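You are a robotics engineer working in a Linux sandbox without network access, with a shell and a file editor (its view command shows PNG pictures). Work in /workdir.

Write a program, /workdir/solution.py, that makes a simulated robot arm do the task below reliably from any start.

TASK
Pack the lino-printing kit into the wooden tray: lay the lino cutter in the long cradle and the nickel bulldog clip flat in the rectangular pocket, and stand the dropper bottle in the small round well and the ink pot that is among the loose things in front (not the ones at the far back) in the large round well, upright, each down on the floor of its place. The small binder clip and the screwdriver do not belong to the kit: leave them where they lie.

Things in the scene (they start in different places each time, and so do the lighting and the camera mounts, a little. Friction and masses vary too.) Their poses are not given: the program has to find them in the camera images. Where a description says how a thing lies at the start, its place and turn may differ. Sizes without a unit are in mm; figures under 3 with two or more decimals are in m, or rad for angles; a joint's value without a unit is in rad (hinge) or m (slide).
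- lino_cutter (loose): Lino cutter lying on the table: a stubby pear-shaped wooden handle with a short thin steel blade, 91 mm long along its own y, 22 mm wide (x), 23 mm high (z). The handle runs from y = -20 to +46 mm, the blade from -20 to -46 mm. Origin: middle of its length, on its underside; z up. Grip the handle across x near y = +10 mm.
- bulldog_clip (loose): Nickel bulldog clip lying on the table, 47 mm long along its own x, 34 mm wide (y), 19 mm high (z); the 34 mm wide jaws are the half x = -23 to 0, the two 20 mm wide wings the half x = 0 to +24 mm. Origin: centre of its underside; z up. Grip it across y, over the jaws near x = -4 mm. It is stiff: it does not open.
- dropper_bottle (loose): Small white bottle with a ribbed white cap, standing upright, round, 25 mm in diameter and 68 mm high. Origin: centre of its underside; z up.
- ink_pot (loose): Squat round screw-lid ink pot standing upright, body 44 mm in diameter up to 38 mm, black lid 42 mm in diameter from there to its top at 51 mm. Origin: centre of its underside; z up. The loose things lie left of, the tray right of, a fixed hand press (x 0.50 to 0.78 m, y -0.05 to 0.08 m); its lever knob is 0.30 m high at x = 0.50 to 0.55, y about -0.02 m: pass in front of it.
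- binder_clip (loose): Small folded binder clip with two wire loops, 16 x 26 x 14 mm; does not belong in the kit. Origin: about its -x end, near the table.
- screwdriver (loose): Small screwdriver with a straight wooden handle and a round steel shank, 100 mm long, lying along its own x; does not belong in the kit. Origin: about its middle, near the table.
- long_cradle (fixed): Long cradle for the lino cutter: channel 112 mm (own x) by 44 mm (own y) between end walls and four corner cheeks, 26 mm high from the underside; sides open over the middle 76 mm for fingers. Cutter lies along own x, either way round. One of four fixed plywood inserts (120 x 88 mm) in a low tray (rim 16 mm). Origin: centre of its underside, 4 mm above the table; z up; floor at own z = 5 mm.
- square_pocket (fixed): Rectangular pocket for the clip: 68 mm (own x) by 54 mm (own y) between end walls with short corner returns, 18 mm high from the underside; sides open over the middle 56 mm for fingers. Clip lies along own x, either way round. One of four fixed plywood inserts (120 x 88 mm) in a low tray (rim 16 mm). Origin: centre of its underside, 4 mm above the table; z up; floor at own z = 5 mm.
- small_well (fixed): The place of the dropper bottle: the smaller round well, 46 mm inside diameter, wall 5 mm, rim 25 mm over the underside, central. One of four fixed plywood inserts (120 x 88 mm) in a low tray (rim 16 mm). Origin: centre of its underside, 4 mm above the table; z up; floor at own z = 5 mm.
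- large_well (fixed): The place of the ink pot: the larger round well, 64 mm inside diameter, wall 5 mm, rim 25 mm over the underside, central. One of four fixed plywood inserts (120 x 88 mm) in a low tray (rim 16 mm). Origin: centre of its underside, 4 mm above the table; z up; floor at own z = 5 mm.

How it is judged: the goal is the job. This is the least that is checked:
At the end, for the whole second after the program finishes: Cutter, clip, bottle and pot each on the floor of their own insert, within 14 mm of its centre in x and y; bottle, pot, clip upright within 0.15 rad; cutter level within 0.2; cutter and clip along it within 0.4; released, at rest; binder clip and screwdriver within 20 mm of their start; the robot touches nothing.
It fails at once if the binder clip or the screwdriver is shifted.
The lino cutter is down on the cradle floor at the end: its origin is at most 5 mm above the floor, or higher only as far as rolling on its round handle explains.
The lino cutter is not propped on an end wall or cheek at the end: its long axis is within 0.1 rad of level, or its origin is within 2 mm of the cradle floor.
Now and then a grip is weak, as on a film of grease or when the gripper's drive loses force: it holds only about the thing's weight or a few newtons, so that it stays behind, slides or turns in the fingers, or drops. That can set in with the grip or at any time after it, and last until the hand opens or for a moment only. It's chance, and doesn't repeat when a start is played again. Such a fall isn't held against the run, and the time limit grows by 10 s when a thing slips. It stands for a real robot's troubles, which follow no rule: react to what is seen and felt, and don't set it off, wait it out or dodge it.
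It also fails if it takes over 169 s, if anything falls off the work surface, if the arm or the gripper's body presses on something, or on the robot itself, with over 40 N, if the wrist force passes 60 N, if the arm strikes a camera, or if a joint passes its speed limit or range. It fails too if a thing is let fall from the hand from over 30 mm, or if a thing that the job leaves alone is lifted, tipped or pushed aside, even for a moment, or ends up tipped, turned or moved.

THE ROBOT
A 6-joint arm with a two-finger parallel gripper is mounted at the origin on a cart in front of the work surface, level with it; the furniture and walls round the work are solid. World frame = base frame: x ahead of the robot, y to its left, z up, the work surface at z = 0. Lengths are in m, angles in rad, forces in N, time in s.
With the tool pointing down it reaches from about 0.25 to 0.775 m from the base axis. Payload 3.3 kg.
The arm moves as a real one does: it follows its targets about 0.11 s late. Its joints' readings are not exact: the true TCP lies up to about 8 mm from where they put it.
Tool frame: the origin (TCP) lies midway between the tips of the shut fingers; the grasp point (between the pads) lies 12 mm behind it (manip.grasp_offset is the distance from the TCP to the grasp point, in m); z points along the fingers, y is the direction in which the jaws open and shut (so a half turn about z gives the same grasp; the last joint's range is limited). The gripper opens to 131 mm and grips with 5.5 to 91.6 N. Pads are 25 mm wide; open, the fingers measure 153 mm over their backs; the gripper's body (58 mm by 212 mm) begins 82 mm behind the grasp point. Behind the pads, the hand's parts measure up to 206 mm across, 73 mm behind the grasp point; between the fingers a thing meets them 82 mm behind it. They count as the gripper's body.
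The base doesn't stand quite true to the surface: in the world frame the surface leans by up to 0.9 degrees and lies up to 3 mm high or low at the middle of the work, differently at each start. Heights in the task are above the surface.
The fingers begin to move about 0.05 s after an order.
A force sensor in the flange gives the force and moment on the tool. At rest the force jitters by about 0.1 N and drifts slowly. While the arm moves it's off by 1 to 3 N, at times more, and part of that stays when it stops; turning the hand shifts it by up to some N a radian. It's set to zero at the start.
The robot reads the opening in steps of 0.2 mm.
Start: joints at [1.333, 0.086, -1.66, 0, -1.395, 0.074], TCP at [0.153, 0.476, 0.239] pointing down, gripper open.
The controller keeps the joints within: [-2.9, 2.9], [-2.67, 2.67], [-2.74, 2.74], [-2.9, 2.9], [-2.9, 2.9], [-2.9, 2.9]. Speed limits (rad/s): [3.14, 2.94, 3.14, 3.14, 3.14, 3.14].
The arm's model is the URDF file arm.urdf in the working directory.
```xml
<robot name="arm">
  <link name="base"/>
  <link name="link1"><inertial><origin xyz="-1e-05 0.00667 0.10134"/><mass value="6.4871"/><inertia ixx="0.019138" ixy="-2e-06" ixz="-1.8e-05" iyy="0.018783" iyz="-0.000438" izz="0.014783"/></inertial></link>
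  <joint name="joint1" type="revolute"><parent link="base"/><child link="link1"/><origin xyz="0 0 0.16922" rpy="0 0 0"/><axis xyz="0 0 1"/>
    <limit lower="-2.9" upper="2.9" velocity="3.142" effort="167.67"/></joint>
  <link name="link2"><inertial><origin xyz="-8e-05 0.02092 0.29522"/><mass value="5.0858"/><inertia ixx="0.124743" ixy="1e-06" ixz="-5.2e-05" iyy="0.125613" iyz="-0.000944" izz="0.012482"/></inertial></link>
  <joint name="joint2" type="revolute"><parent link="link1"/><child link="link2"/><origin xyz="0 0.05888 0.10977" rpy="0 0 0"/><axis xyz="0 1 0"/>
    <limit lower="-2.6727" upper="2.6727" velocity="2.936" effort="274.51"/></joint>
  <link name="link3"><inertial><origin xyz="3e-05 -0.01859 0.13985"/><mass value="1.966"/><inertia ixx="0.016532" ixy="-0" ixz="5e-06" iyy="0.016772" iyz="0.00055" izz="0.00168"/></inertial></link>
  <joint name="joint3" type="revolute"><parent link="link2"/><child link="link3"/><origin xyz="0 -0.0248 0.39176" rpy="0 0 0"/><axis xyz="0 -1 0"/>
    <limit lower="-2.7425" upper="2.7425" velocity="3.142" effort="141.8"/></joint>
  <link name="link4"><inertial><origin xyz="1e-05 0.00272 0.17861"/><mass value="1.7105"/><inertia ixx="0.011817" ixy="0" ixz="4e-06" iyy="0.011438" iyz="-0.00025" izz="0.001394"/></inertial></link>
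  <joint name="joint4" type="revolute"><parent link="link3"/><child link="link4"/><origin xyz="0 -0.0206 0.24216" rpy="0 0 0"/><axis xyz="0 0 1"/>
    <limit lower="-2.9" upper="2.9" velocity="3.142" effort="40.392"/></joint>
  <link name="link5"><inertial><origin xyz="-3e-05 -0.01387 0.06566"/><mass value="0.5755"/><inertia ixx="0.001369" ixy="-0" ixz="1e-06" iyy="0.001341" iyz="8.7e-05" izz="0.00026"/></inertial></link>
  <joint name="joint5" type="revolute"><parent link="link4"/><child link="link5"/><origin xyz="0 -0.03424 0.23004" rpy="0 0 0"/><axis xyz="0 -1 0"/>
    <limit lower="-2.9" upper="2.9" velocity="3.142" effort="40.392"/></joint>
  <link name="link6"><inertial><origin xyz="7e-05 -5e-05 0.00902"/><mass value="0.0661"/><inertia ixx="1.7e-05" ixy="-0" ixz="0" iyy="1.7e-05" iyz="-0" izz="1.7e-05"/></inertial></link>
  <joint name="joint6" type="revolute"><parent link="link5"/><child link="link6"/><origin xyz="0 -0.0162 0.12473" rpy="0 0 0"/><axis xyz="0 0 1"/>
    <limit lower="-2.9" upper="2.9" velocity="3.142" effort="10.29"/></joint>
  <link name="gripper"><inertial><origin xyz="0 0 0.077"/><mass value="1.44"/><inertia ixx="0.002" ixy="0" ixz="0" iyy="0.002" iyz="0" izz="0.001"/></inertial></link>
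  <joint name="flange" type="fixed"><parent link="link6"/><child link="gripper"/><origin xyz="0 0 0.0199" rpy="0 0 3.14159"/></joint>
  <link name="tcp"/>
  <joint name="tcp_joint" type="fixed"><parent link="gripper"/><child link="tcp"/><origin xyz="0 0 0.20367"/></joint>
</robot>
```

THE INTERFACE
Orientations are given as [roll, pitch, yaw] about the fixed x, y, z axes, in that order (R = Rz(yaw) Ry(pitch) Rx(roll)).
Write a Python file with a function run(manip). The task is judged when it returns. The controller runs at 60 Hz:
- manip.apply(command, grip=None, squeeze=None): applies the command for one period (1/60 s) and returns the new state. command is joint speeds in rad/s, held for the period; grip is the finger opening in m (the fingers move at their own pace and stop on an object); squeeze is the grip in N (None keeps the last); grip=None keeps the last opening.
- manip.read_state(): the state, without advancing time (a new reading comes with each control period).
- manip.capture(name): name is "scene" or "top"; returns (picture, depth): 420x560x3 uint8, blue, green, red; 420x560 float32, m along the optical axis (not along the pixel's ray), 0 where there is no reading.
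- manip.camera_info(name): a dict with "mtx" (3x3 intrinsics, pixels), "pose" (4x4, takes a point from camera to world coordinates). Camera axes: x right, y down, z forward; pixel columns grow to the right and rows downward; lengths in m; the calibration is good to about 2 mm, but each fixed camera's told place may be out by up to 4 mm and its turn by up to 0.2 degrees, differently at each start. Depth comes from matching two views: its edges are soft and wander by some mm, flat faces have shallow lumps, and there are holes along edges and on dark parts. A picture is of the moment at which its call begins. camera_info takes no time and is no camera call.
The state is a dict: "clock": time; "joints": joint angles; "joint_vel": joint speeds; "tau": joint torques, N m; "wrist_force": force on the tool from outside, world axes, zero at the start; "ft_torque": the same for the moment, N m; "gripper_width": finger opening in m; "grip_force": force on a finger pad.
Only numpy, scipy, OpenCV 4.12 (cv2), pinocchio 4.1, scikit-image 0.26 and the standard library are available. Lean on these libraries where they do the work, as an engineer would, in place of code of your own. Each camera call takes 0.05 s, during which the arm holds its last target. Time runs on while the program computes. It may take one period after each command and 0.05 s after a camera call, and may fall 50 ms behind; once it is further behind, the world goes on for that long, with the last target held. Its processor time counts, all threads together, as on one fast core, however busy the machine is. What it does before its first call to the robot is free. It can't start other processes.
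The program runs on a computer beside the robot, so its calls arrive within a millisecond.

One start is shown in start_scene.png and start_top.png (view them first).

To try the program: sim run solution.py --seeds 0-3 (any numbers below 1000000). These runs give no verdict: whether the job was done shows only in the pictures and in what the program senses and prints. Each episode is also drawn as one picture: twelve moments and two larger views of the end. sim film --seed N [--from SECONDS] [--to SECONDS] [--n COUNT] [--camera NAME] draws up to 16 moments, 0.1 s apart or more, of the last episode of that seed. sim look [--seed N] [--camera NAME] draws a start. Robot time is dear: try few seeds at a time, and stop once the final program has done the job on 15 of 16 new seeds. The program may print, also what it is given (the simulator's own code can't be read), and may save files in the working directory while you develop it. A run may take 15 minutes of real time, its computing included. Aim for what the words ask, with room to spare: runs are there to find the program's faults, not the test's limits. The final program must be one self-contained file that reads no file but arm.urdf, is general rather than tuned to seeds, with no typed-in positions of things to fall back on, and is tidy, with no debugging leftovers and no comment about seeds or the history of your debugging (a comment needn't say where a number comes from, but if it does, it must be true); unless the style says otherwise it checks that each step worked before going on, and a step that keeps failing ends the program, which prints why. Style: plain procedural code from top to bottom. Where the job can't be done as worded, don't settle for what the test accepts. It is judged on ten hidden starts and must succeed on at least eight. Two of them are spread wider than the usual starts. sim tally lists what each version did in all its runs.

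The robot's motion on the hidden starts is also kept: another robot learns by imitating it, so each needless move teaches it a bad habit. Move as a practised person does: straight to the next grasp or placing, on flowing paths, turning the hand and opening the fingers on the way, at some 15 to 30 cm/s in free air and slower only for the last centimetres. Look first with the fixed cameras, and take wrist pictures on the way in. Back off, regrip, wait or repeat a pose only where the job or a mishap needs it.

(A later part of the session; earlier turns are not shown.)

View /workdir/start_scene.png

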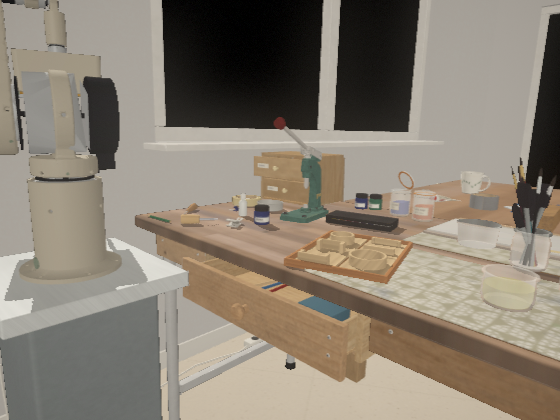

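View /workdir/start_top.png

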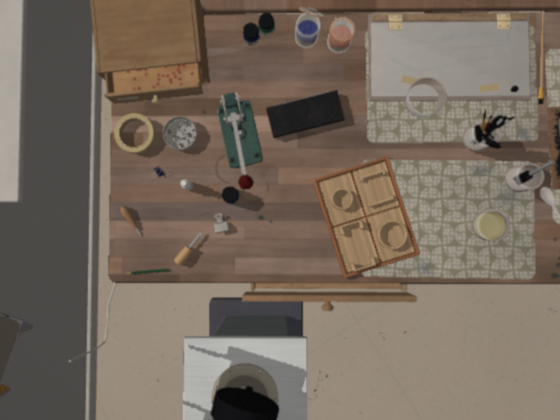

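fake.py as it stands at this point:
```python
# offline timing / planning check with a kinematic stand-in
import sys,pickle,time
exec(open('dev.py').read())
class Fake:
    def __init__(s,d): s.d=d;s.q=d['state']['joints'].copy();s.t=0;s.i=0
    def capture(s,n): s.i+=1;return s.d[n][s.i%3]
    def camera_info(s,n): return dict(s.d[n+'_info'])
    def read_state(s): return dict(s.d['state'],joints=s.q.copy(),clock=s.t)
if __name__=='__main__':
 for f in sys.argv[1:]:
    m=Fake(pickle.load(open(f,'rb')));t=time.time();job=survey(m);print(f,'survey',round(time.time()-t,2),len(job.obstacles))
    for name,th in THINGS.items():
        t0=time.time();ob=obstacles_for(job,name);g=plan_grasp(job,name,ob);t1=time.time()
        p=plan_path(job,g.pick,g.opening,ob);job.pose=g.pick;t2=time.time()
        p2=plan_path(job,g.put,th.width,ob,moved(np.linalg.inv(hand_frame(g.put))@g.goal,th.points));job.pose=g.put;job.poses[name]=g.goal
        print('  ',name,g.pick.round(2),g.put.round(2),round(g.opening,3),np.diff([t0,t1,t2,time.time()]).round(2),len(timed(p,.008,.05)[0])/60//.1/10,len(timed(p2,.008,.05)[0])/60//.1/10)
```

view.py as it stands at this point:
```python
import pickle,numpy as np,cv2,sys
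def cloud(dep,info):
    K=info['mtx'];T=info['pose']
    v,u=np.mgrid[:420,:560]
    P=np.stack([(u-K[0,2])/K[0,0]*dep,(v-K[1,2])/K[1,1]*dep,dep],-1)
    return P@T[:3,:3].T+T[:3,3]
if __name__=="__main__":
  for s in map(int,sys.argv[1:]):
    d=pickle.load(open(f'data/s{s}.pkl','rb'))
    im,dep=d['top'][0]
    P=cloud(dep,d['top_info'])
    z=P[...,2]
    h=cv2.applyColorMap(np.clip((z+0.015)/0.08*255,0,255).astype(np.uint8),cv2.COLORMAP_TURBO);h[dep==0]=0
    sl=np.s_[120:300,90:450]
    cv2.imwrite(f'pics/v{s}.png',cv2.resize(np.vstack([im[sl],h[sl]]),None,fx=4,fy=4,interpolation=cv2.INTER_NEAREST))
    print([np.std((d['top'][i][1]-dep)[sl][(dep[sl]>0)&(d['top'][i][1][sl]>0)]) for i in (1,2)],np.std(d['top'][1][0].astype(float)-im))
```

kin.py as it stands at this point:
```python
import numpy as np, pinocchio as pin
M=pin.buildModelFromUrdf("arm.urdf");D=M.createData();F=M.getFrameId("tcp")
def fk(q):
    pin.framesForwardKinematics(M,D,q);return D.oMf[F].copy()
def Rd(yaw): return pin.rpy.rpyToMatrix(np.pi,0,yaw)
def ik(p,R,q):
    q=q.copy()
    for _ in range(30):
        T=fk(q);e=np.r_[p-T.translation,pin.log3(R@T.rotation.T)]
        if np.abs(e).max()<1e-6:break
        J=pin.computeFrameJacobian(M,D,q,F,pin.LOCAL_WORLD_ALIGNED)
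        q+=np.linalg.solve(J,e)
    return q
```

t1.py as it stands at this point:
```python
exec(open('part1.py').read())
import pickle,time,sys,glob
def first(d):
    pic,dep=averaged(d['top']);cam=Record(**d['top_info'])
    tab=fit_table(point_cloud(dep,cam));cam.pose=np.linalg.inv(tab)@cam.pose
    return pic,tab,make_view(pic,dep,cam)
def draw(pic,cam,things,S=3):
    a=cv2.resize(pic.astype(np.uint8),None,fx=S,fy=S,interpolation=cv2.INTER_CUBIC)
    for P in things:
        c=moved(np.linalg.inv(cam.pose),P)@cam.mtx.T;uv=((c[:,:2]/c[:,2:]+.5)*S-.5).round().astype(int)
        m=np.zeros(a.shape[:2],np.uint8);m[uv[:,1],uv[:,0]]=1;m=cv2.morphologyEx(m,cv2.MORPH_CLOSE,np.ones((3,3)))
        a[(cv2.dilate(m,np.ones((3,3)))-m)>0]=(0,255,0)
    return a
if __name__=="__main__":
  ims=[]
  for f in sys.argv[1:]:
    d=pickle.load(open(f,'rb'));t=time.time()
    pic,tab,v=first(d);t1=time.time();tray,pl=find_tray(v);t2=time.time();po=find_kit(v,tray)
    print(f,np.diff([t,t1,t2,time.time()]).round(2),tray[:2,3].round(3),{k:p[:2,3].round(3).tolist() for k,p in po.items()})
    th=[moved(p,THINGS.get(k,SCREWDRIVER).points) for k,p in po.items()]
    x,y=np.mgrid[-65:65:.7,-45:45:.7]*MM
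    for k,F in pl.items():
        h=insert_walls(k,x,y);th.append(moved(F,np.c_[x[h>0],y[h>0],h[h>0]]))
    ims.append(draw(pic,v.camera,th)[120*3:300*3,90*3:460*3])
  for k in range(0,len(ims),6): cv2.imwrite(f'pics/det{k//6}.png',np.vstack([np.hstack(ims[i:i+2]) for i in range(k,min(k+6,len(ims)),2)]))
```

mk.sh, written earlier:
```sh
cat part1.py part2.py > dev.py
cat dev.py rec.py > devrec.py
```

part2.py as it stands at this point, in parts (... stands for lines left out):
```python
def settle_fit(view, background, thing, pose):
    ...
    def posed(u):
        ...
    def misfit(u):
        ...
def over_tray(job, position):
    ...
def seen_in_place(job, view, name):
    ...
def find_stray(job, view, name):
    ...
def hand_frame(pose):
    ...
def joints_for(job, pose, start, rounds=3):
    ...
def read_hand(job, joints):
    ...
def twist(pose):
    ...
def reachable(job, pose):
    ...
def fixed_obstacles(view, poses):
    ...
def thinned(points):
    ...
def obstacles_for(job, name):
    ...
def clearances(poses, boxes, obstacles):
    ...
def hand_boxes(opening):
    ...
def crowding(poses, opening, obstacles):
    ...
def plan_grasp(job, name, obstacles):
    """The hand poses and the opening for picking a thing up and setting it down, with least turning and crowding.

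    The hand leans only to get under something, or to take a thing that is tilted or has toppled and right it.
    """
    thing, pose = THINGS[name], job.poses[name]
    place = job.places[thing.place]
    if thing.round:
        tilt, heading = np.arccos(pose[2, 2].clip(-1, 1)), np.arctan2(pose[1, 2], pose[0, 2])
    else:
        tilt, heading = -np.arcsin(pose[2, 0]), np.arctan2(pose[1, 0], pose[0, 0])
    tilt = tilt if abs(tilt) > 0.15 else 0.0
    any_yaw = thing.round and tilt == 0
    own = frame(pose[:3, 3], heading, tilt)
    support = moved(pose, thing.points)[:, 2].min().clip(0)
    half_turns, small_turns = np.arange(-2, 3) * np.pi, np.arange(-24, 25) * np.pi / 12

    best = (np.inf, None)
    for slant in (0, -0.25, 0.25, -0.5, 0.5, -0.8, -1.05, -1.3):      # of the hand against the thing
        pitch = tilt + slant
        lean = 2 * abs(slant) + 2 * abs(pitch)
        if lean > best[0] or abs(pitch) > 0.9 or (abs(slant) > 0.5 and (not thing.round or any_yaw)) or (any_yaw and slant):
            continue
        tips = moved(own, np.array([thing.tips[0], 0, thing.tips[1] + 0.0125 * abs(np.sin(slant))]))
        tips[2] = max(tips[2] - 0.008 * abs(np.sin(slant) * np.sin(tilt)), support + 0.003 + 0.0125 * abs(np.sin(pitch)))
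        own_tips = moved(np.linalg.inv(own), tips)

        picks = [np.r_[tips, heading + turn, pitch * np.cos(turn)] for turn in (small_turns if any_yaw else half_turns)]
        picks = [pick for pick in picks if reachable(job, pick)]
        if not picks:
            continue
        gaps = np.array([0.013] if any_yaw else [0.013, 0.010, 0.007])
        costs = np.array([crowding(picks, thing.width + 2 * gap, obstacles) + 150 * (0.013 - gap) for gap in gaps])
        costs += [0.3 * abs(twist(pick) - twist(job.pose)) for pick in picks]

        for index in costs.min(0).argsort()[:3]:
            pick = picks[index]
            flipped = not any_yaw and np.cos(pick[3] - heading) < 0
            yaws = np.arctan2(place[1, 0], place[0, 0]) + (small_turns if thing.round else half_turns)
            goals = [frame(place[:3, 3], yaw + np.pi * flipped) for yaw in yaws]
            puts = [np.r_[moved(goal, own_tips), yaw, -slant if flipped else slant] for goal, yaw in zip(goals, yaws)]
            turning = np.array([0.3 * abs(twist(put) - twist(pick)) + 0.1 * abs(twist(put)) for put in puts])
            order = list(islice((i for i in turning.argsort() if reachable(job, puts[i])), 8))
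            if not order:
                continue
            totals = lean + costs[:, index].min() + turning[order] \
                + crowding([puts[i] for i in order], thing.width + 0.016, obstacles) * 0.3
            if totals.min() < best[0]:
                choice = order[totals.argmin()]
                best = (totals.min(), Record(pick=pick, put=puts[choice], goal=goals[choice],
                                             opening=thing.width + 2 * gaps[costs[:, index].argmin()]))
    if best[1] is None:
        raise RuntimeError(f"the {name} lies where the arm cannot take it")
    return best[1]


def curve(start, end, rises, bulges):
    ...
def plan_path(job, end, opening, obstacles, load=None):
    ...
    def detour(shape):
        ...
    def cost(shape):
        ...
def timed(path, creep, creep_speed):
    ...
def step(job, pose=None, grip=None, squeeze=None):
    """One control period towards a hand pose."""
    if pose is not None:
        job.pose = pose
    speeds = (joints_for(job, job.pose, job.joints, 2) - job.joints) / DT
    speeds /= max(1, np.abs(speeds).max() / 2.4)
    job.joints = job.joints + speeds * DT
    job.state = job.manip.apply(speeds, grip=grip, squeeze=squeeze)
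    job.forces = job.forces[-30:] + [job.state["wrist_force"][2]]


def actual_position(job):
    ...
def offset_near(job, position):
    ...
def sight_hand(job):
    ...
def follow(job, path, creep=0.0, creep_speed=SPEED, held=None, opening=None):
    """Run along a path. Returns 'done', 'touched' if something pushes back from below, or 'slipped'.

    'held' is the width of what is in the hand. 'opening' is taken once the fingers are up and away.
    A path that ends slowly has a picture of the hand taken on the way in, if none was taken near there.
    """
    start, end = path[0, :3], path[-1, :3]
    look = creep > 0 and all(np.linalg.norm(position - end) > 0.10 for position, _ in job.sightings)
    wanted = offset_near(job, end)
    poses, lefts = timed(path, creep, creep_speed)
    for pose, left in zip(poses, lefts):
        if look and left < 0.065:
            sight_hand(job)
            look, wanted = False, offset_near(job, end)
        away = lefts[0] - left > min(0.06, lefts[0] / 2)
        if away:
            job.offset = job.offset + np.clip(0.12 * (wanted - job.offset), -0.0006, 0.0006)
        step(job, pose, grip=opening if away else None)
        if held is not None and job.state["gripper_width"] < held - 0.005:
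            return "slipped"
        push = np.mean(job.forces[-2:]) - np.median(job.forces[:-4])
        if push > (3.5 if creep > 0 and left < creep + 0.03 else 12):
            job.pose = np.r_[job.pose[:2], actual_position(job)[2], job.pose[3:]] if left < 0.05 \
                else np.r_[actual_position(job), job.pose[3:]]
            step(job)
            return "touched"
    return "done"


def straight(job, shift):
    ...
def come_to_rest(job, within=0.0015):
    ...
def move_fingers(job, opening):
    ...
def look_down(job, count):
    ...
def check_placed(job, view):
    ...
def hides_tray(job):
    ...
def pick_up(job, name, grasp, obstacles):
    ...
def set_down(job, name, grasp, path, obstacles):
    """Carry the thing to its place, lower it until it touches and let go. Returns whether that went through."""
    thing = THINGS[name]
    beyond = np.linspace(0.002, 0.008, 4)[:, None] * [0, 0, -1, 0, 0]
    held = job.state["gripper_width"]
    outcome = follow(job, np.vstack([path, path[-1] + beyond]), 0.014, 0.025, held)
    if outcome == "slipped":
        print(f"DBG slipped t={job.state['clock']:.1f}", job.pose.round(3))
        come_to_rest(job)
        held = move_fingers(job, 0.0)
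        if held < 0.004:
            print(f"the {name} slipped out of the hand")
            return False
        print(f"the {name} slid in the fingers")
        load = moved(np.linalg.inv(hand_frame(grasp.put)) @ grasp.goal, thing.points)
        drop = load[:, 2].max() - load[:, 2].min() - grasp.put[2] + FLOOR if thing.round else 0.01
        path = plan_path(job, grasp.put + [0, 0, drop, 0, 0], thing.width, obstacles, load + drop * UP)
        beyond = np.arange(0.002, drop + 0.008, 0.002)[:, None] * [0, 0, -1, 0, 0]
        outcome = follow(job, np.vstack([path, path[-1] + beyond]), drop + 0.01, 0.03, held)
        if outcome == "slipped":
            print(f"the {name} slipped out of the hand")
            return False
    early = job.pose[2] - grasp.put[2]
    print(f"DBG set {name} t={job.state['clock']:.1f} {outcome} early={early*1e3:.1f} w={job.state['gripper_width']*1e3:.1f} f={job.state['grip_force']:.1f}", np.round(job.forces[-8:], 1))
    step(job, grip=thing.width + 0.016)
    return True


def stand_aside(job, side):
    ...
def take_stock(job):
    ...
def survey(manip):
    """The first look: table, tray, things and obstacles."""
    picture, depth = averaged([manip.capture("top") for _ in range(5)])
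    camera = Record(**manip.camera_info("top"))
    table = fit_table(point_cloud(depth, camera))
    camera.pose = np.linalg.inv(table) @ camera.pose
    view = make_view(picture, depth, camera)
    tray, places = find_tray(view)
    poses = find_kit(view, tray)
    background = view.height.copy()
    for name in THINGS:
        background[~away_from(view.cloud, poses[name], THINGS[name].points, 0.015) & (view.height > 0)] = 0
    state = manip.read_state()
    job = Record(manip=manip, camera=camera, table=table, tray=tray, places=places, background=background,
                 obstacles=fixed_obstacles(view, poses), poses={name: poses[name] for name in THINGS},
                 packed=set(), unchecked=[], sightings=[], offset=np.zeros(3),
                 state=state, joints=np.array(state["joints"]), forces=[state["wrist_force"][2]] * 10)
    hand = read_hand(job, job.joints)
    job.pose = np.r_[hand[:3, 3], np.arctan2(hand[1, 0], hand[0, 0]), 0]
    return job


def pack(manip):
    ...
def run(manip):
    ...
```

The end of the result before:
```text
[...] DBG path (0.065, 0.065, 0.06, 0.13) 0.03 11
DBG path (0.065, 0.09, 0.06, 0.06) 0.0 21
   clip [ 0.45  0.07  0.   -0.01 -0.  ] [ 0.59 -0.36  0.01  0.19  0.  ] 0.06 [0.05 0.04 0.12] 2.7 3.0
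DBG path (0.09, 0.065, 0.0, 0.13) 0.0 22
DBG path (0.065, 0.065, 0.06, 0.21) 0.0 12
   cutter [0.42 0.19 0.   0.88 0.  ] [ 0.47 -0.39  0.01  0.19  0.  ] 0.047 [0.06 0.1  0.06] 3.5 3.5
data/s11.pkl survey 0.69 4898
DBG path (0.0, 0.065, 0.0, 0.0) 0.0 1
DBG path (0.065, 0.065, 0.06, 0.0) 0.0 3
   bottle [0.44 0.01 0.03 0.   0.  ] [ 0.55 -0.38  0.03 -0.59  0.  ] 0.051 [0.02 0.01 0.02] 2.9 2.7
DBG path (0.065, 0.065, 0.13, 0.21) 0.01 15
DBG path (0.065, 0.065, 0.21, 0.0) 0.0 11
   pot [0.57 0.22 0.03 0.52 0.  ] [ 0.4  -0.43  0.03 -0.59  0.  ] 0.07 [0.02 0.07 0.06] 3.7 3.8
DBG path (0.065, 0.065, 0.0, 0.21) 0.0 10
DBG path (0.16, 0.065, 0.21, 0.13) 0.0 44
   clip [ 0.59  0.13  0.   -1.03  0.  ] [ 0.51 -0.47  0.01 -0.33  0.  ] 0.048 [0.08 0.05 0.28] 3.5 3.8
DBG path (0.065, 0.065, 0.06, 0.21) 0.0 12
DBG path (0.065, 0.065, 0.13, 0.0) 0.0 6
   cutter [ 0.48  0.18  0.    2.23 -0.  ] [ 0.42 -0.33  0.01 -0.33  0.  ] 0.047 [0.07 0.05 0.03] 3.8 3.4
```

```bash
cd /workdir; python - <<'E'
s=open('part2.py').read()
s=s.replace("""        picks = [pick for pick in picks if reachable(job, pick)]
""","""        picks = [pick for pick in picks if reachable(job, pick) and (tilt or pick[4] * np.cos(pick[3]) <= 0)]
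""")
s=s.replace("""job.forces[-30:] + [job.state["wrist_force"][2]]""","""job.forces[-30:] + [job.state["wrist_force"]]""").replace("""forces=[state["wrist_force"][2]] * 10""","""forces=[state["wrist_force"]] * 10""")
s=s.replace("""        push = np.mean(job.forces[-2:]) - np.median(job.forces[:-4])
        if push > (3.5 if creep > 0 and left < creep + 0.03 else 12):""","""        push = np.mean(job.forces[-2:], 0) - np.median(job.forces[:-4], 0)
        if np.linalg.norm(push) > 14 or (creep > 0 and left < creep + 0.03 and push[2] > 3.5):""")
s=s.replace("np.round(job.forces[-8:], 1))","np.round(job.forces[-8:], 1)[:, 2])")
open('part2.py','w').write(s)
E
sh mk.sh; OMP_NUM_THREADS=1 python fake.py data/s10.pkl; sim run devrec.py --seeds 0-1
```

```text
data/s10.pkl survey 0.7 4648
DBG path (0.0, 0.065, 0.0, 0.0) 0.0 1
DBG path (0.065, 0.065, 0.13, 0.0) 0.0 6
   bottle [0.52 0.19 0.03 0.26 0.  ] [ 0.39 -0.44  0.03 -1.03  0.  ] 0.051 [0.02 0.   0.03] 2.6 3.6
DBG path (0.065, 0.065, 0.0, 0.0) 0.0 1
DBG path (0.065, 0.065, 0.0, 0.06) 0.0 2
   pot [0.39 0.2  0.03 0.26 0.  ] [ 0.51 -0.47  0.03 -1.03  0.  ] 0.07 [0.02 0.   0.01] 3.5 3.6
DBG path (0.065, 0.065, 0.0, 0.21) 0.65 31
DBG path (0.065, 0.065, 0.21, 0.0) 0.34 31
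   clip [ 0.55  0.11  0.01  0.47 -0.5 ] [ 0.53 -0.38  0.02 -0.25 -0.5 ] 0.06 [0.03 0.12 0.14] 3.6 3.2
DBG path (0.065, 0.065, 0.06, 0.21) 0.0 12
DBG path (0.065, 0.065, 0.21, 0.0) 0.0 11
   cutter [0.57 0.23 0.   1.5  0.  ] [ 0.42 -0.35  0.01 -0.25  0.  ] 0.047 [0.05 0.04 0.05] 3.7 3.5
seed 0: ran (32.06 s, 0.36 s of it while the program computed)
  peaks (forces smoothed over 0.04 s; joint_speed as a share of its limit): {'wrist_N': 25.8, 'joint_speed': 0.46}
  printed:
    DBG plan bottle t=0.5 [0.464 0.33  0.026 0.524 0.   ] [ 0.513 -0.455  0.035 -0.863  0.   ] 0.051000000000000004
    DBG path (0.0, 0.065, 0.0, 0.0) 0.0 1
    DBG sight [0.435 0.341 0.104] [0. 0. 0.] [ 7.2 -1.   1.5]
    DBG sight [0.457 0.331 0.026] [ 7.2 -1.   1.5] [-0.6 -0.5  0.8]
    DBG path (0.065, 0.065, 0.06, 0.13) 0.0 7
    DBG grip bottle t=3.1 w=24.2 f=20.0
    DBG sight [ 0.475 -0.436  0.096] [ 6.9 -1.2  1.9] [-6.8 -1.   0.4]
    DBG set bottle t=7.7 touched early=0.8 w=24.2 f=20.0 [-0.5 -1.  -0.5 -0.4 -0.1  0.7 15.1 23.9]
    DBG plan pot t=7.7 [0.553 0.209 0.026 0.262 0.   ] [ 0.544 -0.367  0.035 -0.863  0.   ] 0.06999999999999999
    DBG path (0.065, 0.065, 0.0, 0.21) 0.0 10
    the fingers were stopped on their way to the pot
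    DBG path (0.065, 0.0, 0.0, 0.0) 0.0 1
    DBG check bottle misfit 0.08 off [ 2.1 -5.3] askew 0.00
    DBG stray pot [0.02, 0.11]
    DBG found pot (array([0.553, 0.209, 0.   ]), array([0., 0., 1.]), array([1., 0., 0.]))
    DBG plan pot t=10.4 [0.553 0.209 0.026 0.262 0.   ] [ 0.544 -0.367  0.035 -0.863  0.   ] 0.06999999999999999
    DBG path (0.0, 0.065, 0.0, 0.0) 0.0 1
    DBG sight [0.525 0.189 0.093] [ 6.8 -1.2  1.9] [-2.3 -1.1 -0.1]
    DBG sight [0.548 0.212 0.025] [ 4.8 -2.2  1.8] [ 0.5 -0.2 -1. ]
    DBG path (0.065, 0.065, 0.13, 0.13) 0.0 11
    DBG grip pot t=12.8 w=43.5 f=20.0
    DBG sight [ 0.511 -0.349  0.092] [ 0.1 -2.2  2.2] [ 0.7 -0.  -0.1]
    DBG set pot t=16.8 touched early=0.6 w=43.5 f=20.0 [-0.5 -0.5 -0.4 -0.7 -0.3 -0.7 15.8 27. ]
    DBG plan clip t=16.8 [ 0.464  0.213  0.004 -0.57  -0.   ] [ 0.401 -0.415  0.013 -0.339  0.   ] 0.06
    DBG path (0.065, 0.065, 0.06, 0.21) 0.02 13
    the fingers were stopped on their way to the clip
    DBG path (0.065, 0.0, 0.0, 0.0) 0.0 1
    DBG check pot misfit 0.04 off [ 3.8 -8.9] askew 0.00
    DBG stray clip [0.05]
    DBG found clip (array([0.459, 0.216, 0.   ]), array([0., 0., 1.]), array([-0.84,  0.54,  0.  ]))
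    DBG plan clip t=19.4 [ 0.463  0.213  0.004 -0.565 -0.   ] [ 0.401 -0.415  0.013 -0.339  0.   ] 0.06
    DBG path (0.0, 0.065, 0.0, 0.0) 0.0 1
    DBG sight [0.458 0.215 0.004] [ 5.5 -2.1  1.4] [ 0.1 -0.6  0.3]
    DBG path (0.065, 0.065, 0.0, 0.06) 0.0 2
    DBG grip clip t=21.5 w=33.4 f=20.0
    DBG slipped t=21.8 [ 0.463  0.213  0.042 -0.565  0.   ]
    the clip slipped out of the hand
    DBG path (0.065, 0.0, 0.0, 0.0) 0.0 1
    DBG stray clip [0.05]
    DBG found clip (array([0.456, 0.214, 0.   ]), array([0., 0., 1.]), array([-0.83,  0.56,  0.  ]))
    DBG plan clip t=24.2 [ 0.461  0.211  0.004 -0.6   -0.   ] [ 0.401 -0.415  0.013 -0.339  0.   ] 0.06
    DBG path (0.0, 0.065, 0.0, 0.0) 0.0 1
    DBG sight [0.455 0.213 0.004] [ 5.6 -2.7  1.7] [ 0.2  0.3 -0.5]
    DBG path (0.065, 0.065, 0.0, 0.06) 0.0 2
    DBG grip clip t=26.7 w=33.4 f=19.9
    DBG sight [ 0.385 -0.391  0.074] [ 0.4 -2.2  2.2] [ 0.1 -1.  -0.9]
    DBG set clip t=30.7 touched early=0.0 w=33.4 f=20.1 [ 0.1 -0.1  0.1  0.  -0.2 -0.1 14.9 26.6]
    DBG plan cutter t=30.7 [0.34  0.282 0.004 1.251 0.   ] [ 0.438 -0.33   0.013 -0.339  0.   ] 0.047
    DBG path (0.065, 0.065, 0.0, 0.0) 0.0 1
    the fingers were stopped on their way to the cutter
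    DBG path (0.065, 0.0, 0.0, 0.0) 0.0 1
    stopped: the hand met something on its way aside
    TAG data/r41805
seed 1: ran (16.48 s, 0.2 s of it while the program computed)
  peaks (forces smoothed over 0.04 s; joint_speed as a share of its limit): {'wrist_N': 29.13, 'joint_speed': 0.24}
  printed:
    DBG plan bottle t=0.5 [0.502 0.15  0.026 0.262 0.   ] [ 0.529 -0.335  0.035 -0.733  0.   ] 0.051000000000000004
    DBG path (0.0, 0.065, 0.0, 0.0) 0.0 1
    DBG sight [0.477 0.171 0.1  ] [0. 0. 0.] [-1.1  2.1 -1.3]
    DBG sight [0.503 0.149 0.029] [-1.1  2.1 -1.3] [-0.2 -0.1  0.1]
    DBG path (0.09, 0.065, 0.13, 0.06) 0.01 20
    DBG grip bottle t=3.5 w=24.2 f=20.0
    DBG sight [ 0.508 -0.318  0.1  ] [-1.2  2.1 -1.3] [-2.  -1.3 -1.3]
    DBG set bottle t=7.4 done early=-8.0 w=24.4 f=20.0 [2.  1.7 2.4 2.1 2.  2.4 2.2 2. ]
    DBG plan pot t=7.4 [0.376 0.237 0.026 0.262 0.   ] [ 0.411 -0.373  0.035 -0.995  0.   ] 0.06999999999999999
    DBG path (0.065, 0.065, 0.06, 0.06) 0.0 4
    DBG sight [0.362 0.2   0.093] [-1.2  2.1 -1.3] [-0.2  1.2  0.7]
    DBG sight [0.378 0.234 0.028] [-1.4  3.  -0.7] [0.2 0.2 0.5]
    DBG check bottle misfit 0.09 off [-2.4 -2.7] askew 0.00
    DBG path (0.065, 0.065, 0.0, 0.0) 0.0 1
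    DBG grip pot t=11.2 w=43.5 f=20.0
    DBG sight [ 0.414 -0.351  0.101] [-3.3  0.8 -2.6] [-0.1  0.4  1. ]
    DBG set pot t=15.1 touched early=-0.2 w=43.5 f=20.0 [-0.4 -0.5 -0.5 -0.5 -0.7 -0.5 21.9 34.5]
    DBG plan clip t=15.1 [0.444 0.181 0.004 1.515 0.   ] [ 0.378 -0.286  0.013  0.314  0.   ] 0.06
    DBG path (0.065, 0.065, 0.0, 0.13) 0.0 5
    the fingers were stopped on their way to the clip
    DBG path (0.065, 0.0, 0.0, 0.0) 0.0 1
    stopped: the hand met something on its way aside
    TAG data/r43669
seed 0 drawn, picture: /workdir/pics/film_18_0.png
seed 1 drawn, picture: /workdir/pics/film_18_1.png
2 run
```

```bash
cd /workdir; cat > t6.py <<'E'
from view import *
from kin import fk
d=pickle.load(open(sys.argv[1],'rb'));q=None
for c,g,s in d['log']:
    if float(sys.argv[2])<s['clock']<float(sys.argv[3]):
        print(round(s['clock'],3),(fk(s['joints']).translation*1e3).round(1),s['wrist_force'].round(1),round(s['gripper_width']*1e3,1),round(s['grip_force'],1),g,abs(c).max().round(3))
E
python t6.py data/r41805.pkl 16.6 17.2;python t6.py data/r41805.pkl 21.2 22; python t6.py data/r43669.pkl 6.9 7.8
cat > t7.py <<'E'
from view import *
d=pickle.load(open(sys.argv[1],'rb'))
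print([(i,round(s[1]['clock'],1)) for i,s in enumerate(d['shots'])])
cv2.imwrite('pics/t7.png',np.hstack([cv2.resize(d['shots'][int(i)][2][140:300,310:480],None,fx=5,fy=5,interpolation=cv2.INTER_CUBIC) for i in sys.argv[2:]]))
E
python t7.py data/r41805.pkl 9 17
```

View /workdir/pics/t7.png

```text
16.608 [ 544.7 -365.9   36.4] [  3.6 -10.2  -0.9] 43.5 20.0 None 0.043
16.625 [ 544.8 -366.    36.1] [  3.2 -10.3  -0.7] 43.5 20.0 None 0.043
16.642 [ 545.  -366.    35.7] [  3.2 -10.   -0.5] 43.5 20.0 None 0.043
16.658 [ 545.1 -366.1   35.4] [  3.3 -10.3  -0.5] 43.5 20.0 None 0.043
16.675 [ 545.2 -366.1   35. ] [  3.3 -10.3  -0.4] 43.5 20.0 None 0.043
16.692 [ 545.3 -366.2   34.7] [  2.9 -10.1  -0.7] 43.5 20.0 None 0.043
16.708 [ 545.4 -366.3   34.3] [  3.6 -10.1  -0.3] 43.5 20.0 None 0.043
16.725 [ 545.4 -366.3   33.9] [  3.6 -10.2  -0.7] 43.5 20.0 None 0.043
16.742 [ 545.6 -366.4   33.8] [ 2.9 -8.9 15.8] 43.5 20.0 None 0.043
16.758 [ 545.6 -366.4   33.7] [ 0.8 -5.3 27. ] 43.5 20.0 None 0.521
16.775 [ 545.6 -366.4   33.6] [ 0.9 -6.1 26. ] 43.5 20.0 0.06 0.0
16.792 [ 545.6 -366.4   33.6] [ 0.7 -6.6 24.8] 43.5 20.0 None 0.045
16.808 [ 545.6 -366.4   33.6] [ 0.5 -6.  24.7] 43.5 20.0 None 0.575
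16.825 [ 545.5 -366.3   33.4] [  5.1 -11.1   0.9] 44.4 0.0 None 0.046
16.842 [ 545.4 -366.2   33.2] [ 0.9 -8.5 -2.9] 46.0 0.0 None 0.046
16.858 [ 545.6 -366.3   33.3] [  4.6 -11.3   3. ] 48.6 0.0 None 0.046
16.875 [ 545.6 -366.3   33.2] [ 3.4 -9.9 -0.8] 51.4 0.0 None 0.046
16.892 [ 545.7 -366.4   33.2] [  3.4 -10.7  -0.6] 53.9 0.0 None 0.077
16.908 [ 545.8 -366.5   33.3] [  4.3 -11.    0.7] 55.8 0.0 None 0.11
16.925 [ 545.8 -366.5   33.4] [  3.9 -10.6  -1.2] 57.0 0.0 None 0.131
16.942 [ 545.8 -366.4   33.7] [  3.4 -11.   -0.7] 58.0 0.0 None 0.149
16.958 [ 545.7 -366.4   34.1] [  3.4 -10.8   0.1] 58.5 0.0 None 0.171
16.975 [ 545.6 -366.3   34.4] [  3.4 -10.6  -0.2] 59.0 0.0 None 0.194
16.992 [ 545.4 -366.2   34.9] [  3.7 -11.   -0.2] 59.3 0.0 None 0.213
17.008 [ 545.1 -366.    35.3] [  3.9 -11.   -0.4] 59.5 0.0 None 0.234
17.025 [ 544.9 -365.9   35.9] [  3.3 -10.4  -1. ] 59.6 0.0 None 0.256
17.042 [ 544.6 -365.7   36.7] [  3.3 -10.9  -0.9] 59.8 0.0 None 0.277
17.058 [ 544.4 -365.6   37.8] [  3.8 -10.5  -1.6] 59.8 0.0 None 0.297
17.075 [ 544.2 -365.4   39.2] [  3.7 -10.4  -1.8] 59.8 0.0 None 0.32
17.092 [ 544.  -365.3   40.9] [  3.6 -10.7  -1.6] 60.0 0.0 None 0.336
17.108 [ 543.9 -365.3   42.9] [  3.3 -10.1  -1.2] 60.0 0.0 None 0.33
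17.125 [ 543.9 -365.2   45.3] [  3.  -10.2  -1.2] 60.0 0.0 None 0.31
17.142 [ 543.9 -365.2   47.9] [ 3.6 -9.6 -1.7] 60.0 0.0 None 0.289
17.158 [ 544.  -365.3   50.9] [ 3.  -9.8 -1.2] 60.0 0.0 None 0.269
17.175 [ 544.2 -365.4   54.1] [  3.2 -10.1  -1. ] 60.0 0.0 None 0.24
17.192 [ 544.4 -365.5   57.4] [  3.6 -10.6  -0.9] 60.0 0.0 None 0.211
21.208 [458.5 215.1   9. ] [ 4.5 -8.9  0. ] 60.0 0.0 0.0 0.0
21.275 [458.3 215.    8. ] [ 4.6 -8.6  0.1] 57.3 0.0 0.0 0.0
21.292 [458.3 215.    8. ] [ 4.7 -8.6 -0.2] 54.9 0.0 0.0 0.0
21.308 [458.3 215.    8. ] [ 4.2 -8.8 -0.2] 52.1 0.0 0.0 0.0
21.325 [458.4 215.    8. ] [ 4.8 -8.8  0.2] 48.9 0.0 0.0 0.0
21.342 [458.4 215.    8. ] [ 4.6 -8.8  0.3] 45.5 0.0 0.0 0.0
21.358 [458.4 215.    8. ] [ 4.6 -8.7  0.4] 42.0 0.0 0.0 0.0
21.375 [458.4 215.    8. ] [ 4.5 -8.7  0.8] 38.3 0.0 0.0 0.0
21.392 [458.4 215.    8. ] [ 4.4 -9.   0.6] 34.6 0.5 0.0 0.0
21.408 [458.5 215.1   8. ] [ 4.3 -8.2  0.9] 33.4 20.0 0.0 0.0
21.425 [458.5 215.1   8. ] [ 4.8 -8.4  0.4] 33.4 20.0 0.0 0.0
21.442 [458.5 215.1   8. ] [ 4.5 -8.5  0.7] 33.4 20.0 0.0 0.0
21.458 [458.5 215.1   8. ] [ 4.6 -8.3  0.2] 33.4 20.0 0.0 0.0
21.475 [458.5 215.1   8. ] [ 4.5 -8.5  0.5] 33.4 20.0 None 0.055
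21.492 [458.5 215.1   8. ] [ 4.5 -8.5  0.5] 33.4 20.0 None 0.055
21.508 [458.5 215.1   8. ] [ 4.4 -8.4  0.4] 33.4 20.0 None 0.055
21.525 [458.5 215.1   8. ] [ 4.7 -8.3  0.4] 33.4 20.0 None 0.055
21.542 [458.5 215.1   8. ] [ 4.6 -8.6  0.5] 33.4 20.0 None 0.093
21.558 [458.5 215.1   8. ] [ 4.6 -8.5  0.6] 33.4 20.0 None 0.134
21.575 [458.5 215.1   8. ] [ 4.7 -8.5  0.5] 33.4 20.0 None 0.158
21.592 [458.5 215.1   8. ] [ 4.8 -9.   0.8] 33.6 14.9 None 0.18
21.608 [458.5 215.1   8. ] [ 4.3 -8.7 -0.5] 33.8 8.3 None 0.207
21.625 [458.5 215.1   8.2] [ 5.1 -8.4 -1.1] 33.9 4.7 None 0.234
21.642 [458.3 215.    8.5] [ 5.5 -7.8 -1.2] 33.9 2.6 None 0.258
21.658 [458.  214.8   9. ] [ 5.1 -7.9 -1.8] 33.9 1.8 None 0.282
21.675 [457.4 214.5   9.7] [ 5.  -8.5 -1.6] 33.9 1.5 None 0.309
21.692 [456.8 214.2  10.7] [ 4.5 -8.4 -1.2] 33.9 1.3 None 0.333
21.708 [456.1 213.8  11.9] [ 4.3 -8.9 -2.3] 33.9 1.3 None 0.356
21.725 [455.5 213.4  13.4] [ 4.4 -8.9 -1.6] 33.9 1.2 None 0.382
21.742 [455.  213.2  15.2] [ 4.2 -8.9 -2.1] 33.9 1.2 None 0.387
21.758 [454.6 213.   17.3] [ 4.1 -8.7 -1.7] 33.9 1.2 None 0.363
21.775 [454.5 212.9  19.7] [ 4.1 -8.7 -2.1] 33.9 1.2 None 0.341
21.792 [454.5 212.9  22.5] [ 4.  -8.4 -1.2] 33.3 0.0 None 0.317
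21.808 [454.6 213.   25.3] [ 4.4 -8.9 -1.2] 28.4 0.0 None 0.29
21.825 [454.9 213.2  28.4] [ 5.  -9.2 -0.8] 20.7 0.0 None 0.0
21.842 [455.2 213.4  31.4] [ 4.9 -8.7  0.3] 14.4 0.0 None 0.0
21.858 [455.7 213.6  34.4] [ 4.6 -9.7  1.1] 10.2 0.0 None 0.0
21.875 [456.2 213.9  37.2] [ 4.2 -9.6  1.1] 7.2 0.0 None 0.0
21.892 [456.8 214.3  39.7] [ 4.4 -9.4  1.2] 5.0 0.0 None 0.0
21.908 [457.4 214.6  41.8] [ 4.6 -8.9  2.6] 3.5 0.0 None 0.0
21.925 [458.  214.9  43.5] [ 4.9 -8.2  2.7] 2.5 0.0 None 0.0
21.942 [458.5 215.2  44.9] [ 5.1 -8.1  2.1] 1.8 0.0 None 0.0
21.958 [458.9 215.4  45.8] [ 5.1 -8.   1.3] 1.2 0.0 0.0 0.0
21.975 [459.1 215.6  46.5] [ 4.7 -8.6  1.5] 0.8 0.0 None 0.056
21.992 [459.2 215.6  46.8] [ 4.9 -8.7  1.1] 0.7 0.0 None 0.056
6.917 [ 534.1 -336.5   40.6] [-7.   2.8 -0.6] 24.2 20.0 None 0.044
6.933 [ 534.  -336.4   40. ] [-6.9  2.8 -0.4] 24.2 20.0 None 0.045
6.95 [ 533.9 -336.3   39.5] [-6.9  2.9 -0.1] 24.2 20.0 None 0.045
6.967 [ 533.9 -336.3   39. ] [-6.6  2.8  0.2] 24.2 20.0 None 0.045
6.983 [ 533.8 -336.2   38.5] [-6.6  2.6 -0.4] 24.2 20.0 None 0.045
7.0 [ 533.7 -336.2   38. ] [-6.5  2.6 -0.1] 24.2 20.0 None 0.045
7.017 [ 533.7 -336.2   37.5] [-6.4  2.4 -0.1] 24.2 20.0 None 0.045
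7.033 [ 533.6 -336.1   37. ] [-6.3  2.5 -0.4] 24.2 20.0 None 0.045
7.05 [ 533.6 -336.1   36.6] [-6.2  2.3 -0.7] 24.2 20.0 None 0.045
7.067 [ 533.6 -336.1   36.1] [-6.5  2.3 -0.4] 24.2 20.0 None 0.045
7.083 [ 533.5 -336.1   35.6] [-6.8  2.4  0.1] 24.2 20.0 None 0.045
7.1 [ 533.5 -336.    35.2] [-6.9  2.5 -0.3] 24.2 20.0 None 0.045
7.117 [ 533.5 -336.    34.7] [-7.2  2.9  0. ] 24.2 20.0 None 0.045
7.133 [ 533.4 -336.    34.3] [-7.   2.8  0.3] 24.2 20.0 None 0.045
7.15 [ 533.4 -336.    33.8] [-6.8  3.   1. ] 24.2 20.0 None 0.045
7.167 [ 533.4 -336.    33.4] [-6.5  3.1  2. ] 24.2 20.0 None 0.045
7.183 [ 533.5 -336.    33. ] [-6.9  2.8  1.6] 24.2 20.0 None 0.044
7.2 [ 533.5 -336.    32.7] [-6.9  2.6  1.9] 24.2 20.0 None 0.044
7.217 [ 533.5 -336.    32.3] [-6.4  3.1  2.3] 24.2 20.0 None 0.044
7.233 [ 533.5 -336.1   31.9] [-6.5  2.4  2. ] 24.2 20.0 None 0.044
7.25 [ 533.6 -336.1   31.5] [-6.9  2.6  2.1] 24.2 20.0 None 0.023
7.267 [ 533.6 -336.1   31.1] [-6.5  2.3  2.2] 24.2 20.0 None 0.022
7.283 [ 533.6 -336.1   30.7] [-6.5  2.3  2. ] 24.4 20.0 None 0.022
7.3 [ 533.5 -336.1   30.3] [-6.7  2.3  1.7] 24.4 20.0 None 0.022
7.317 [ 533.5 -336.    29.9] [-6.7  2.3  2.4] 24.4 20.0 None 0.022
7.333 [ 533.5 -336.    29.6] [-6.6  2.6  2.1] 24.4 20.0 None 0.022
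7.35 [ 533.4 -336.    29.2] [-6.8  2.2  2. ] 24.4 20.0 None 0.022
7.367 [ 533.4 -336.    28.9] [-6.6  2.5  2.4] 24.4 20.0 None 0.022
7.383 [ 533.4 -335.9   28.6] [-6.4  2.6  2.2] 24.4 20.0 None 0.022
7.4 [ 533.3 -335.9   28.3] [-6.1  2.6  2. ] 24.4 20.0 None 0.014
7.417 [ 533.3 -335.9   28.1] [-6.6  2.6  1.9] 24.4 20.0 0.041 0.0
7.433 [ 533.3 -335.9   27.8] [-6.1  3.   2.2] 24.4 20.0 None 0.046
7.45 [ 533.3 -335.9   27.6] [-6.2  2.9  2. ] 24.4 20.0 None 0.046
7.467 [ 533.2 -335.9   27.4] [-6.5  2.7  1.1] 25.2 0.5 None 0.046
7.483 [ 533.2 -335.8   27.3] [-3.8  6.4  4.8] 27.0 2.7 None 0.046
7.5 [ 533.3 -335.7   27.4] [-2.2  7.8  7.8] 29.4 3.6 None 0.076
7.517 [ 533.4 -335.6   27.4] [-1.6  8.1 10. ] 32.3 4.7 None 0.109
7.533 [ 533.5 -335.5   27.4] [-2.3  7.  10.6] 34.8 5.3 None 0.127
7.55 [ 533.5 -335.5   27.4] [-7.3  1.8 12.5] 36.6 6.1 None 0.143
7.567 [ 533.4 -335.6   27.5] [-11.4  -1.8  13.2] 37.8 6.4 None 0.163
7.583 [ 533.3 -335.7   27.5] [-13.  -4.  10.] 38.8 5.0 None 0.182
7.6 [ 533.2 -335.7   27.6] [-7.5 -0.1  2.7] 39.5 1.5 None 0.198
7.617 [ 533.1 -335.6   27.9] [-6.   4.3 -1.5] 39.8 0.0 None 0.214
7.633 [ 532.8 -335.5   28.3] [-5.9  1.9 -1.2] 40.2 0.0 None 0.232
7.65 [ 532.4 -335.2   29. ] [-6.2  1.3 -1.1] 40.5 0.0 None 0.248
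7.667 [ 531.9 -334.9   30. ] [-5.9  2.4 -2. ] 40.7 0.0 None 0.263
7.683 [ 531.2 -334.6   31.3] [-6.5  1.3 -1.4] 40.7 0.0 None 0.281
7.7 [ 530.6 -334.3   32.9] [-6.5  2.  -1.6] 40.8 0.0 None 0.293
7.717 [ 530.  -333.9   34.9] [-6.3  2.8 -1.5] 40.8 0.0 None 0.283
7.733 [ 529.4 -333.6   37.1] [-7.   2.1 -1.1] 40.8 0.0 None 0.267
7.75 [ 528.9 -333.3   39.7] [-6.8  1.7 -0.9] 41.0 0.0 None 0.247
7.767 [ 528.4 -333.1   42.5] [-6.6  2.3 -0.8] 41.0 0.0 None 0.231
7.783 [ 528.  -332.9   45.5] [-6.7  2.1 -0.6] 41.0 0.0 None 0.225
[(0, 0.0), (1, 0.1), (2, 0.1), (3, 0.1), (4, 0.2), (5, 2.0), (6, 2.9), (7, 6.6), (8, 10.2), (9, 10.3), (10, 10.3), (11, 10.4), (12, 11.7), (13, 12.6), (14, 15.6), (15, 19.2), (16, 19.2), (17, 19.3), (18, 19.3), (19, 21.2), (20, 23.9), (21, 24.0), (22, 24.0), (23, 24.1), (24, 26.5), (25, 29.5)]
```

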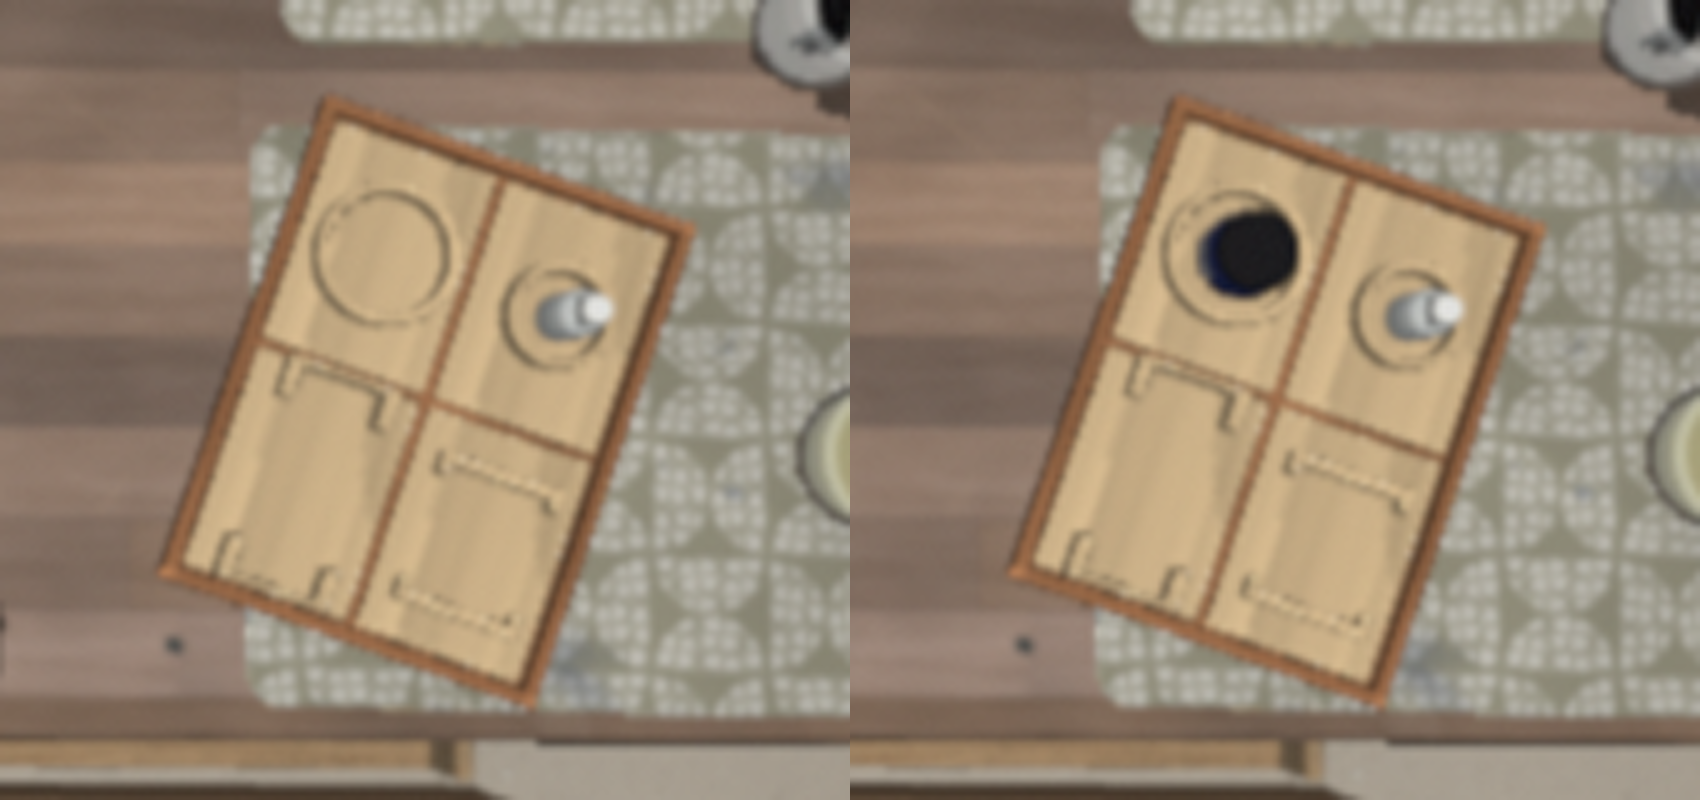

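```bash
cd /workdir; cat > t8.py <<'E'
import sys,pickle
exec(open('dev.py').read())
from t1 import draw
class Rep:
    def __init__(s,d): s.d=d;s.i=0
    def capture(s,n): x=s.d['shots'][s.i];s.i+=1;return x[2],x[3].astype(np.float32)/1e4
    def camera_info(s,n): return dict(s.d[n+'_info'])
    def read_state(s): return s.d['shots'][s.i][1]
def crop(a,cam,p,S=8,r=18):
    c=cam.mtx@moved(np.linalg.inv(cam.pose),p);u,v=(c[:2]/c[2]).astype(int);return a[(v-r)*S:(v+r)*S,(u-r)*S:(u+r)*S]
if __name__=='__main__':
    d=pickle.load(open('data/r41805.pkl','rb'));m=Rep(d);job=survey(m);rows=[]
    for i0,tray in ((0,0),(15,1)):
        m.i=i0;pic,dep=averaged([m.capture('top') for _ in range(4)]);v=make_view(pic,dep,job.camera);row=[]
        for n in ('bottle','pot'):
            p=seen_in_place(job,v,n) if tray else job.poses[n]
            x,y=np.mgrid[-45:45:.3,-45:45:.3]*MM;h=insert_walls(THINGS[n].place,x,y)
            th=[moved(p,THINGS[n].painted),moved(job.places[THINGS[n].place],np.c_[x[h>0],y[h>0],h[h>0]])]
            for im,t in ((pic,[]),(pic,th),(np.dstack([v.colours[THINGS[n].colour]*255]*3),[])):
                a=cv2.resize(im.astype(np.uint8),None,fx=8,fy=8,interpolation=cv2.INTER_CUBIC)
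                for P in t:
                    c=moved(np.linalg.inv(v.camera.pose),P)@v.camera.mtx.T;uv=((c[:,:2]/c[:,2:]+.5)*8-.5).round().astype(int)
                    k=np.zeros(a.shape[:2],np.uint8);k[uv[:,1],uv[:,0]]=1;k=cv2.morphologyEx(k,cv2.MORPH_CLOSE,np.ones((7,7)));a[(cv2.dilate(k,np.ones((3,3)))-k)>0]=(0,255,0)
                row.append(crop(a,v.camera,p[:3,3]+.03*UP))
        rows.append(np.hstack(row))
    cv2.imwrite('pics/t8.png',np.vstack(rows))
E
OMP_NUM_THREADS=1 python t8.py
```

View /workdir/pics/t8.png

```text
DBG check bottle misfit 0.07 off [ 2.  -5.3] askew 0.00
DBG check pot misfit 0.04 off [ 3.9 -8.9] askew 0.00
```

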